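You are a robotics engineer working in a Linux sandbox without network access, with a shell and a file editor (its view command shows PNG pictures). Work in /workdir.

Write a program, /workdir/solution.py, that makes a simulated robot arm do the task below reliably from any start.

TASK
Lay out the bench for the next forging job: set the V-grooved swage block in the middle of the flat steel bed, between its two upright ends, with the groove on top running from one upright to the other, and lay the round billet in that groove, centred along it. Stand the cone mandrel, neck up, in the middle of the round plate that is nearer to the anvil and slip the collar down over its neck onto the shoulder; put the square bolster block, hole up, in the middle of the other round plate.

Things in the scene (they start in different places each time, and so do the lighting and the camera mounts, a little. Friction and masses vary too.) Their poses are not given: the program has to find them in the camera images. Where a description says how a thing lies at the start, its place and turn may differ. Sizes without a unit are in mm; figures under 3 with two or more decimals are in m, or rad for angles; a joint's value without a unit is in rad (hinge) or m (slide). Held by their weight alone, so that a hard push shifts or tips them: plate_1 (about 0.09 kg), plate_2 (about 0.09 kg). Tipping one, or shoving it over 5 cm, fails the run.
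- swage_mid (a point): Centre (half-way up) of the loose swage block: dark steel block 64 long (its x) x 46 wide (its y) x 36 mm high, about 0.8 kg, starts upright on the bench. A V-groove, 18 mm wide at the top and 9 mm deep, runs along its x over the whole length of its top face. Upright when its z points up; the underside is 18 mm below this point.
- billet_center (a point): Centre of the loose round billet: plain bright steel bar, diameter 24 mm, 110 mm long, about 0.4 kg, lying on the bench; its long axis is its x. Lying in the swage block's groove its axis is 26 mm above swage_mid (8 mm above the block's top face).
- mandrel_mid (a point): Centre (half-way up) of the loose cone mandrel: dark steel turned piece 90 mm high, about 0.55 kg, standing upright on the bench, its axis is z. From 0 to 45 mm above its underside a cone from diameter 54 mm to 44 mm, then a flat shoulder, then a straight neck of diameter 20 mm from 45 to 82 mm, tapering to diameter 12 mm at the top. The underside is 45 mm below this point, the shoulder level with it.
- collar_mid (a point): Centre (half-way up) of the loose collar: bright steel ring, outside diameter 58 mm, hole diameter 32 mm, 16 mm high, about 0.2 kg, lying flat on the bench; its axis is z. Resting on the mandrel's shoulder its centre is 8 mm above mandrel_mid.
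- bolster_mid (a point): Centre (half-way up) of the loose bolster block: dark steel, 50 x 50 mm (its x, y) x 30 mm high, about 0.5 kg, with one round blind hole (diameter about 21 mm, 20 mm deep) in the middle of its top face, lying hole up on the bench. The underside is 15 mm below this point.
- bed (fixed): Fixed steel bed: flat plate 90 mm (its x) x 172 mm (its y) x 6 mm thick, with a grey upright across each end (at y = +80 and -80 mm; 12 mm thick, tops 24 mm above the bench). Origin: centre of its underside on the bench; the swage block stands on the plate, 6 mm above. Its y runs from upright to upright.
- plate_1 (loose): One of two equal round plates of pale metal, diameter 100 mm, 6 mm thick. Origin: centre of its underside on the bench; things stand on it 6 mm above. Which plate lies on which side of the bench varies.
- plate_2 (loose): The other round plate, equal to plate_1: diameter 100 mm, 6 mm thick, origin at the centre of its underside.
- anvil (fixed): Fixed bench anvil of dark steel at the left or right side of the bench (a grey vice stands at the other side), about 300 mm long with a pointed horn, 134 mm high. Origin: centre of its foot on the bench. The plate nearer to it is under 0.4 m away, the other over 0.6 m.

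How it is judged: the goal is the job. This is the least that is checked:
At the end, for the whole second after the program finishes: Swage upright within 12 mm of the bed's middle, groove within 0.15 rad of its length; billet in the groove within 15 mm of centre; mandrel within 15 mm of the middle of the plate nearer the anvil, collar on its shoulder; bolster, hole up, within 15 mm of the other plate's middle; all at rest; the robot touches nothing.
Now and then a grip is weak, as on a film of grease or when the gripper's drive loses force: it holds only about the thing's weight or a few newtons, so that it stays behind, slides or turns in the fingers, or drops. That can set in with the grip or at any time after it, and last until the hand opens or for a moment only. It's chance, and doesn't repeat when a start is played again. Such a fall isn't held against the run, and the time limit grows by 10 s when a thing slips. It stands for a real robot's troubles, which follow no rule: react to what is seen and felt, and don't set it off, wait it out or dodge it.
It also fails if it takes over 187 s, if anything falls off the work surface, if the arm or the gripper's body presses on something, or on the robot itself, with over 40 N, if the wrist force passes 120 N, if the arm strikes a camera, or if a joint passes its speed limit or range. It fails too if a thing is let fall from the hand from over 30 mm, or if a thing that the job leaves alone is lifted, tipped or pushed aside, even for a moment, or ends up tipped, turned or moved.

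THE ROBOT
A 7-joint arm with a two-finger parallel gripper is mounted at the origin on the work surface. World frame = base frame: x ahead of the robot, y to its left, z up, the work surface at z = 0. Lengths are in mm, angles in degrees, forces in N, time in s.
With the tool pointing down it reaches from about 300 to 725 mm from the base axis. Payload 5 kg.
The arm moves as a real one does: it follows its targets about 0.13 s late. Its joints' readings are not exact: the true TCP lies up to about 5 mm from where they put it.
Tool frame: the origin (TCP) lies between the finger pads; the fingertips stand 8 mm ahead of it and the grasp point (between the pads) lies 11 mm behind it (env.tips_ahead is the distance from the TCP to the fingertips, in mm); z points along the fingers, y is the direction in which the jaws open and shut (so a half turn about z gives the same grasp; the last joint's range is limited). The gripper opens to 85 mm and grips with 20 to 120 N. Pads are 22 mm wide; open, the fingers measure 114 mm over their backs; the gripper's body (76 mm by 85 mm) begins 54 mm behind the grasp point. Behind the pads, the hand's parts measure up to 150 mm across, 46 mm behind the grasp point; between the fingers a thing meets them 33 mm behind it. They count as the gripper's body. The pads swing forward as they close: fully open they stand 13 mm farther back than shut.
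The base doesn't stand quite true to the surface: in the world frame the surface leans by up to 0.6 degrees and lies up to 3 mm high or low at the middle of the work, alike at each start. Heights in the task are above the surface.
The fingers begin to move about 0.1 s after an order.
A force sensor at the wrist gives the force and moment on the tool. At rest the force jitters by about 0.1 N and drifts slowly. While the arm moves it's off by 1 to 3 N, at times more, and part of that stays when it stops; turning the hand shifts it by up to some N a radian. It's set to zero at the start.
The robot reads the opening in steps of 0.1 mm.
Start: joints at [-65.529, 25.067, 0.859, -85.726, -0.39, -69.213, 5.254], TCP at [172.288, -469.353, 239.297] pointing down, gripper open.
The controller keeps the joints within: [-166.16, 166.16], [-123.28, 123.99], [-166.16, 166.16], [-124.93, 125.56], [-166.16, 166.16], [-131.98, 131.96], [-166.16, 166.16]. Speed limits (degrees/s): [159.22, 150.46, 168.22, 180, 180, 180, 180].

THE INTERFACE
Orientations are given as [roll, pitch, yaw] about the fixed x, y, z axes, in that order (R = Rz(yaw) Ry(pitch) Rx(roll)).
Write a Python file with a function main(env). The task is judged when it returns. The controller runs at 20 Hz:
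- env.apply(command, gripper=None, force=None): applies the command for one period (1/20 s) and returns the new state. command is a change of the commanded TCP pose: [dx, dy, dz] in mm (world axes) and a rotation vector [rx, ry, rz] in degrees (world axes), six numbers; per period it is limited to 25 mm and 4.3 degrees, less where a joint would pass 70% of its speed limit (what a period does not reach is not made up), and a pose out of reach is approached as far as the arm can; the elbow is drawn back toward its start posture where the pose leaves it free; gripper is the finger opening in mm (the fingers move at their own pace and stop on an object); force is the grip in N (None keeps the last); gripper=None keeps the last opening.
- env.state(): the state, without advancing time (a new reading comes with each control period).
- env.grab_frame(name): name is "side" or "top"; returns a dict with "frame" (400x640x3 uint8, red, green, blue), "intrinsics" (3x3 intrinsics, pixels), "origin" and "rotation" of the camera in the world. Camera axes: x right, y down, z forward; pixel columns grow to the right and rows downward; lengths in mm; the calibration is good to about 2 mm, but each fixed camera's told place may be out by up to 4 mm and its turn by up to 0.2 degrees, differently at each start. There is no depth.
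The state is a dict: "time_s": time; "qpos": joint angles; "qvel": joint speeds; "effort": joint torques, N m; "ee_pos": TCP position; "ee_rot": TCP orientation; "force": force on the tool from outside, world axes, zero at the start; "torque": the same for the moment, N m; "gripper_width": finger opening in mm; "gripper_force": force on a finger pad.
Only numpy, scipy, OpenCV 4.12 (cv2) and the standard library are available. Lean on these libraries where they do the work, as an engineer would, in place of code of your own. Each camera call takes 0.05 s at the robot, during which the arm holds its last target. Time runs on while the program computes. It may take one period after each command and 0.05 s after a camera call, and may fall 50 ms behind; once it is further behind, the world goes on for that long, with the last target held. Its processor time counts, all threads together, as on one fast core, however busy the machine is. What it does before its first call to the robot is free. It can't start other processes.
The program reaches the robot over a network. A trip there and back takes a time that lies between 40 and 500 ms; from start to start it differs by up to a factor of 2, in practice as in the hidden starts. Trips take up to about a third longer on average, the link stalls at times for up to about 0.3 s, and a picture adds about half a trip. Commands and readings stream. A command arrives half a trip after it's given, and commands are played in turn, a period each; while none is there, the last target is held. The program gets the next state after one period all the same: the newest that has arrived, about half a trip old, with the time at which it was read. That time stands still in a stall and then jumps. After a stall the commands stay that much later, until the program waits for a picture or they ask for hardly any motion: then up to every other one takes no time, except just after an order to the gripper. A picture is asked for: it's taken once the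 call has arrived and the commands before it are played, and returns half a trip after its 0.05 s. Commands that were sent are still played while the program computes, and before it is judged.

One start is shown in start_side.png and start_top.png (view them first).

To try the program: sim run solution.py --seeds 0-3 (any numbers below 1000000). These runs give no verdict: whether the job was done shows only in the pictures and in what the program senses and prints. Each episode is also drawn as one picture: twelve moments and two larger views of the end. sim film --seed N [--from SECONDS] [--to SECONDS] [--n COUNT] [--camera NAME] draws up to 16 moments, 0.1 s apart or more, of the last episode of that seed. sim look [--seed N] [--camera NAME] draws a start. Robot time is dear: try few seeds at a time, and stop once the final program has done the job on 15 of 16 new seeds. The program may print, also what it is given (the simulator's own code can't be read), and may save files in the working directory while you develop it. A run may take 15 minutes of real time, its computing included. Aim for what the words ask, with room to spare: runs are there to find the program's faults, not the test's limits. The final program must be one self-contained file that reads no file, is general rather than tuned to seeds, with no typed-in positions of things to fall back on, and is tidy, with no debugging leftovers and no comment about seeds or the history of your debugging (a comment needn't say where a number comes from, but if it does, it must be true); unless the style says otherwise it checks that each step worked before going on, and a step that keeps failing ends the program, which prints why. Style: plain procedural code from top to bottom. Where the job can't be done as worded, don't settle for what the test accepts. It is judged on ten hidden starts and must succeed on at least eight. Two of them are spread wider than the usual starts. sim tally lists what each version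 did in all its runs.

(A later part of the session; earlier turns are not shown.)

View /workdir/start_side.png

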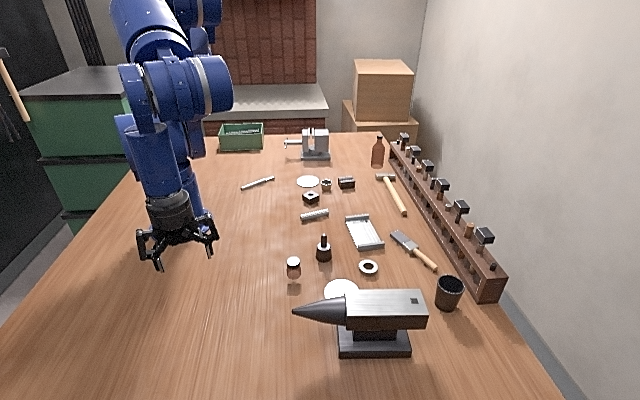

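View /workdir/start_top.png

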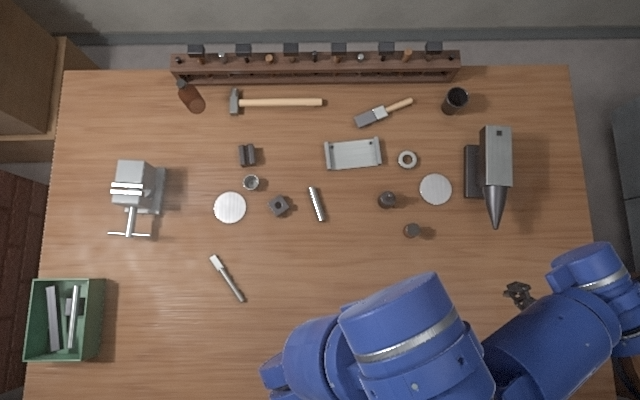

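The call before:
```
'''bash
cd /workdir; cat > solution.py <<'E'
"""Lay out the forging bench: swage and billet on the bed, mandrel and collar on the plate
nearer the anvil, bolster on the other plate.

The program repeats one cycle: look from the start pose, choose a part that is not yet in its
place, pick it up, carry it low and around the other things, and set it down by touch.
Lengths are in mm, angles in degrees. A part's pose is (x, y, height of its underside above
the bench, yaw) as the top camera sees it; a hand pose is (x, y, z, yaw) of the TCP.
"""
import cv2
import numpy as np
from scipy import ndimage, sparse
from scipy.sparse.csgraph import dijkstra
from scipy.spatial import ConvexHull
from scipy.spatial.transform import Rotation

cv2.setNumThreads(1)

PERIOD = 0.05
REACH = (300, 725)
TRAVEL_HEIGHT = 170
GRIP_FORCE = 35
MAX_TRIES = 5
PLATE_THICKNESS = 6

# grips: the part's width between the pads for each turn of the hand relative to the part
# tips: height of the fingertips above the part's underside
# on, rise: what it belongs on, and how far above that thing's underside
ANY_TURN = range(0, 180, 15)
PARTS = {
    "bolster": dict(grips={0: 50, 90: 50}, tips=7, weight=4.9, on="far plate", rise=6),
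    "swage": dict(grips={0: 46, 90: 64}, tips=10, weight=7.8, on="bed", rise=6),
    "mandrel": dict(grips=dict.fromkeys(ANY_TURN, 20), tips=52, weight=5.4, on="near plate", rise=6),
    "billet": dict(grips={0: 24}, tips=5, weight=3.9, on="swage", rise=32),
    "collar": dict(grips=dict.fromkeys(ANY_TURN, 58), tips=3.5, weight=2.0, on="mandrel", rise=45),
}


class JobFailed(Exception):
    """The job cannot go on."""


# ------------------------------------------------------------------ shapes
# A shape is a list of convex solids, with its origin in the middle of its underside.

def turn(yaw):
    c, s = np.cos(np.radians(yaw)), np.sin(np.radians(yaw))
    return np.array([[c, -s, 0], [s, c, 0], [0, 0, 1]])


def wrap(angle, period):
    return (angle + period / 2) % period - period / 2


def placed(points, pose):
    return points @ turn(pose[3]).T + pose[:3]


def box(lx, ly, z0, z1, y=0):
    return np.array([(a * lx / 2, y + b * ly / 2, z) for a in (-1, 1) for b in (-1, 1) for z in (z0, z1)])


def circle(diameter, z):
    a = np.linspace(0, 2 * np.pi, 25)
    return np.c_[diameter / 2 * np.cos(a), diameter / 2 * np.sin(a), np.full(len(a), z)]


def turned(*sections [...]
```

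View /workdir/pics/m1.png

View /workdir/pics/h.png

```text
0 anv 2.13/1.32 col 1.57/0.35 bol 1.80/0.51 swa 1.68/0.67 man 1.70/0.72 bil 1.67/0.57 t 5.5 1.6 33(30,z22) 32(21,z45) 50(30,z21) 50(30,z34) 21(27,z71)
1 anv 1.73/0.90 col 1.79/0.65 bol 1.78/0.61 swa 1.54/0.46 man 1.64/0.51 bil 1.94/1.10 t 6.1 1.0 29(30,z24) 46(30,z29) 50(30,z21) 50(30,z34) 30(27,z39)
2 anv 1.99/0.98 col 1.76/0.48 bol 1.88/0.49 swa 1.85/0.76 man 1.72/0.59 bil 1.67/0.79 t 5.3 1.5 25(30,z33) 18(30,z25) 50(30,z22) 26(30,z32) 46(27,z57)
3 anv 2.14/1.19 col 1.94/0.68 bol 1.95/0.59 swa 1.87/0.87 man 1.69/0.63 bil 1.92/1.02 t 5.3 1.0 36(30,z21) 50(30,z24) 46(30,z21) 31(30,z33) 50(27,z51)
4 anv 2.03/1.02 col 1.94/0.72 bol 1.86/0.69 swa 1.74/0.75 man 1.75/0.67 bil 1.88/0.92 t 4.8 1.1 23(30,z23) 42(21,z25) 50(30,z22) 50(30,z37) 23(27,z62)
5 anv 2.21/1.17 col 1.86/0.66 bol 1.90/0.47 swa 1.73/0.70 man 1.62/0.41 bil 1.58/0.81 t 5.9 1.2 38(30,z21) 42(21,z23) 49(30,z20) 44(30,z32) 19(27,z42)
6 anv 1.95/1.04 col 1.47/0.30 bol 1.82/0.61 swa 1.64/0.71 man 1.43/0.39 bil 1.88/1.12 t 6.0 1.1 20(30,z22) 43(30,z21) 31(30,z20) 50(30,z37) 25(27,z38)
7 anv 2.12/1.20 col 1.88/0.65 bol 1.88/0.60 swa 1.80/0.85 man 1.69/0.69 bil 1.66/0.77 t 4.8 1.1 33(30,z20) 50(30,z21) 9(30,z23) 41(30,z40) 9(27,z39)
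8 anv 2.15/1.24 col 2.00/0.83 bol 1.87/0.49 swa 1.76/0.84 man 1.65/0.66 bil 1.66/0.64 t 5.1 1.0 24(30,z23) 47(30,z21) 50(30,z21) 11(30,z49) 50(27,z54)
9 anv 2.10/0.98 col 1.91/0.83 bol 1.85/0.51 swa 1.70/0.75 man 1.66/0.56 bil 1.73/1.00 t 5.8 1.8 32(30,z21) 50(30,z21) 28(30,z21) -4(30,z44) 50(27,z45)
10 anv 1.90/1.14 col 1.84/0.75 bol 1.69/0.46 swa 1.77/0.95 man 1.35/0.37 bil 1.32/0.29 t 6.2 1.0 34(30,z26) 31(30,z21) 19(30,z20) 26(30,z48) 40(27,z53)
11 anv 2.02/0.86 col 1.76/0.72 bol 1.83/0.47 swa 1.73/0.69 man 1.56/0.41 bil 1.41/0.41 t 5.0 1.1 40(30,z25) 50(30,z21) 50(30,z22) 14(18,z44) 50(27,z49)
12 anv 2.16/1.04 col 1.83/0.61 bol 1.57/0.19 swa 1.78/0.83 man 1.65/0.57 bil 2.11/1.44 t 4.9 1.0 21(30,z21) 30(30,z22) 12(30,z21) 50(30,z34) 12(27,z38)
13 anv 1.92/1.14 col 1.96/0.76 bol 1.60/0.46 swa 1.62/0.61 man 1.55/0.48 bil 1.83/0.93 t 4.8 1.0 23(30,z22) 34(30,z21) 4(30,z23) 48(30,z43) 4(27,z50)
14 anv 2.20/1.37 col 1.97/0.74 bol 1.66/0.44 swa 1.74/0.61 man 1.71/0.53 bil 2.01/1.24 t 5.1 0.9 31(30,z21) 50(30,z21) 23(30,z21) 42(30,z48) 23(27,z69)
15 anv 1.96/1.15 col 1.82/0.71 bol 1.78/0.44 swa 1.55/0.57 man 1.49/0.49 bil 1.38/0.60 t 4.6 1.0 30(30,z24) 38(21,z21) 40(30,z20) 42(30,z43) 50(27,z64)
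16 anv 2.19/1.08 col 1.65/0.50 bol 1.74/0.47 swa 1.73/0.66 man 1.71/0.62 bil 1.43/0.57 t 4.5 1.0 33(30,z21) 24(30,z22) 48(30,z21) 50(30,z37) 20(27,z49)
17 anv 1.95/1.03 col 1.80/0.70 bol 1.68/0.42 swa 1.69/0.52 man 1.54/0.45 bil 1.39/0.40 t 5.4 1.0 44(30,z21) 36(30,z22) 50(30,z20) -25(30,z92) 50(27,z73)
18 anv 1.56/0.40 col 1.72/0.41 bol 1.89/0.39 swa 1.87/0.82 man 1.76/0.59 bil 1.88/1.12 t 5.2 1.2 21(30,z43) 38(30,z21) 50(30,z22) 50(30,z37) 22(27,z38)
19 anv 2.14/1.26 col 1.66/0.45 bol 1.89/0.83 swa 1.64/0.63 man 1.53/0.38 bil 1.48/0.62 t 4.5 1.0 45(30,z22) 34(30,z21) 50(30,z20) 42(30,z33) 34(27,z57)
20 anv 2.18/1.15 col 1.92/0.74 bol 1.80/0.45 swa 1.74/0.67 man 1.54/0.56 bil 1.73/0.72 t 5.9 1.0 22(30,z26) 42(30,z30) 23(30,z20) 50(30,z37) 28(27,z45)
21 anv 2.03/1.19 col 1.82/0.73 bol 1.72/0.46 swa 1.70/0.58 man 1.57/0.45 bil 1.63/0.84 t 4.7 1.0 26(30,z27) 38(21,z27) 50(30,z21) 14(30,z43) 32(27,z35)
22 anv 2.06/1.12 col 1.61/0.50 bol 1.80/0.48 swa 1.68/0.65 man 1.68/0.60 bil 1.60/0.73 t 5.8 1.0 50(30,z21) 31(21,z27) 50(30,z21) 4(30,z47) 50(27,z50)
23 anv 1.92/0.92 col 1.89/0.68 bol 1.94/0.56 swa 1.74/0.59 man 1.70/0.60 bil 1.90/0.85 t 4.9 1.1 29(30,z22) 33(21,z23) 50(30,z21) 48(30,z41) 50(27,z43)
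```

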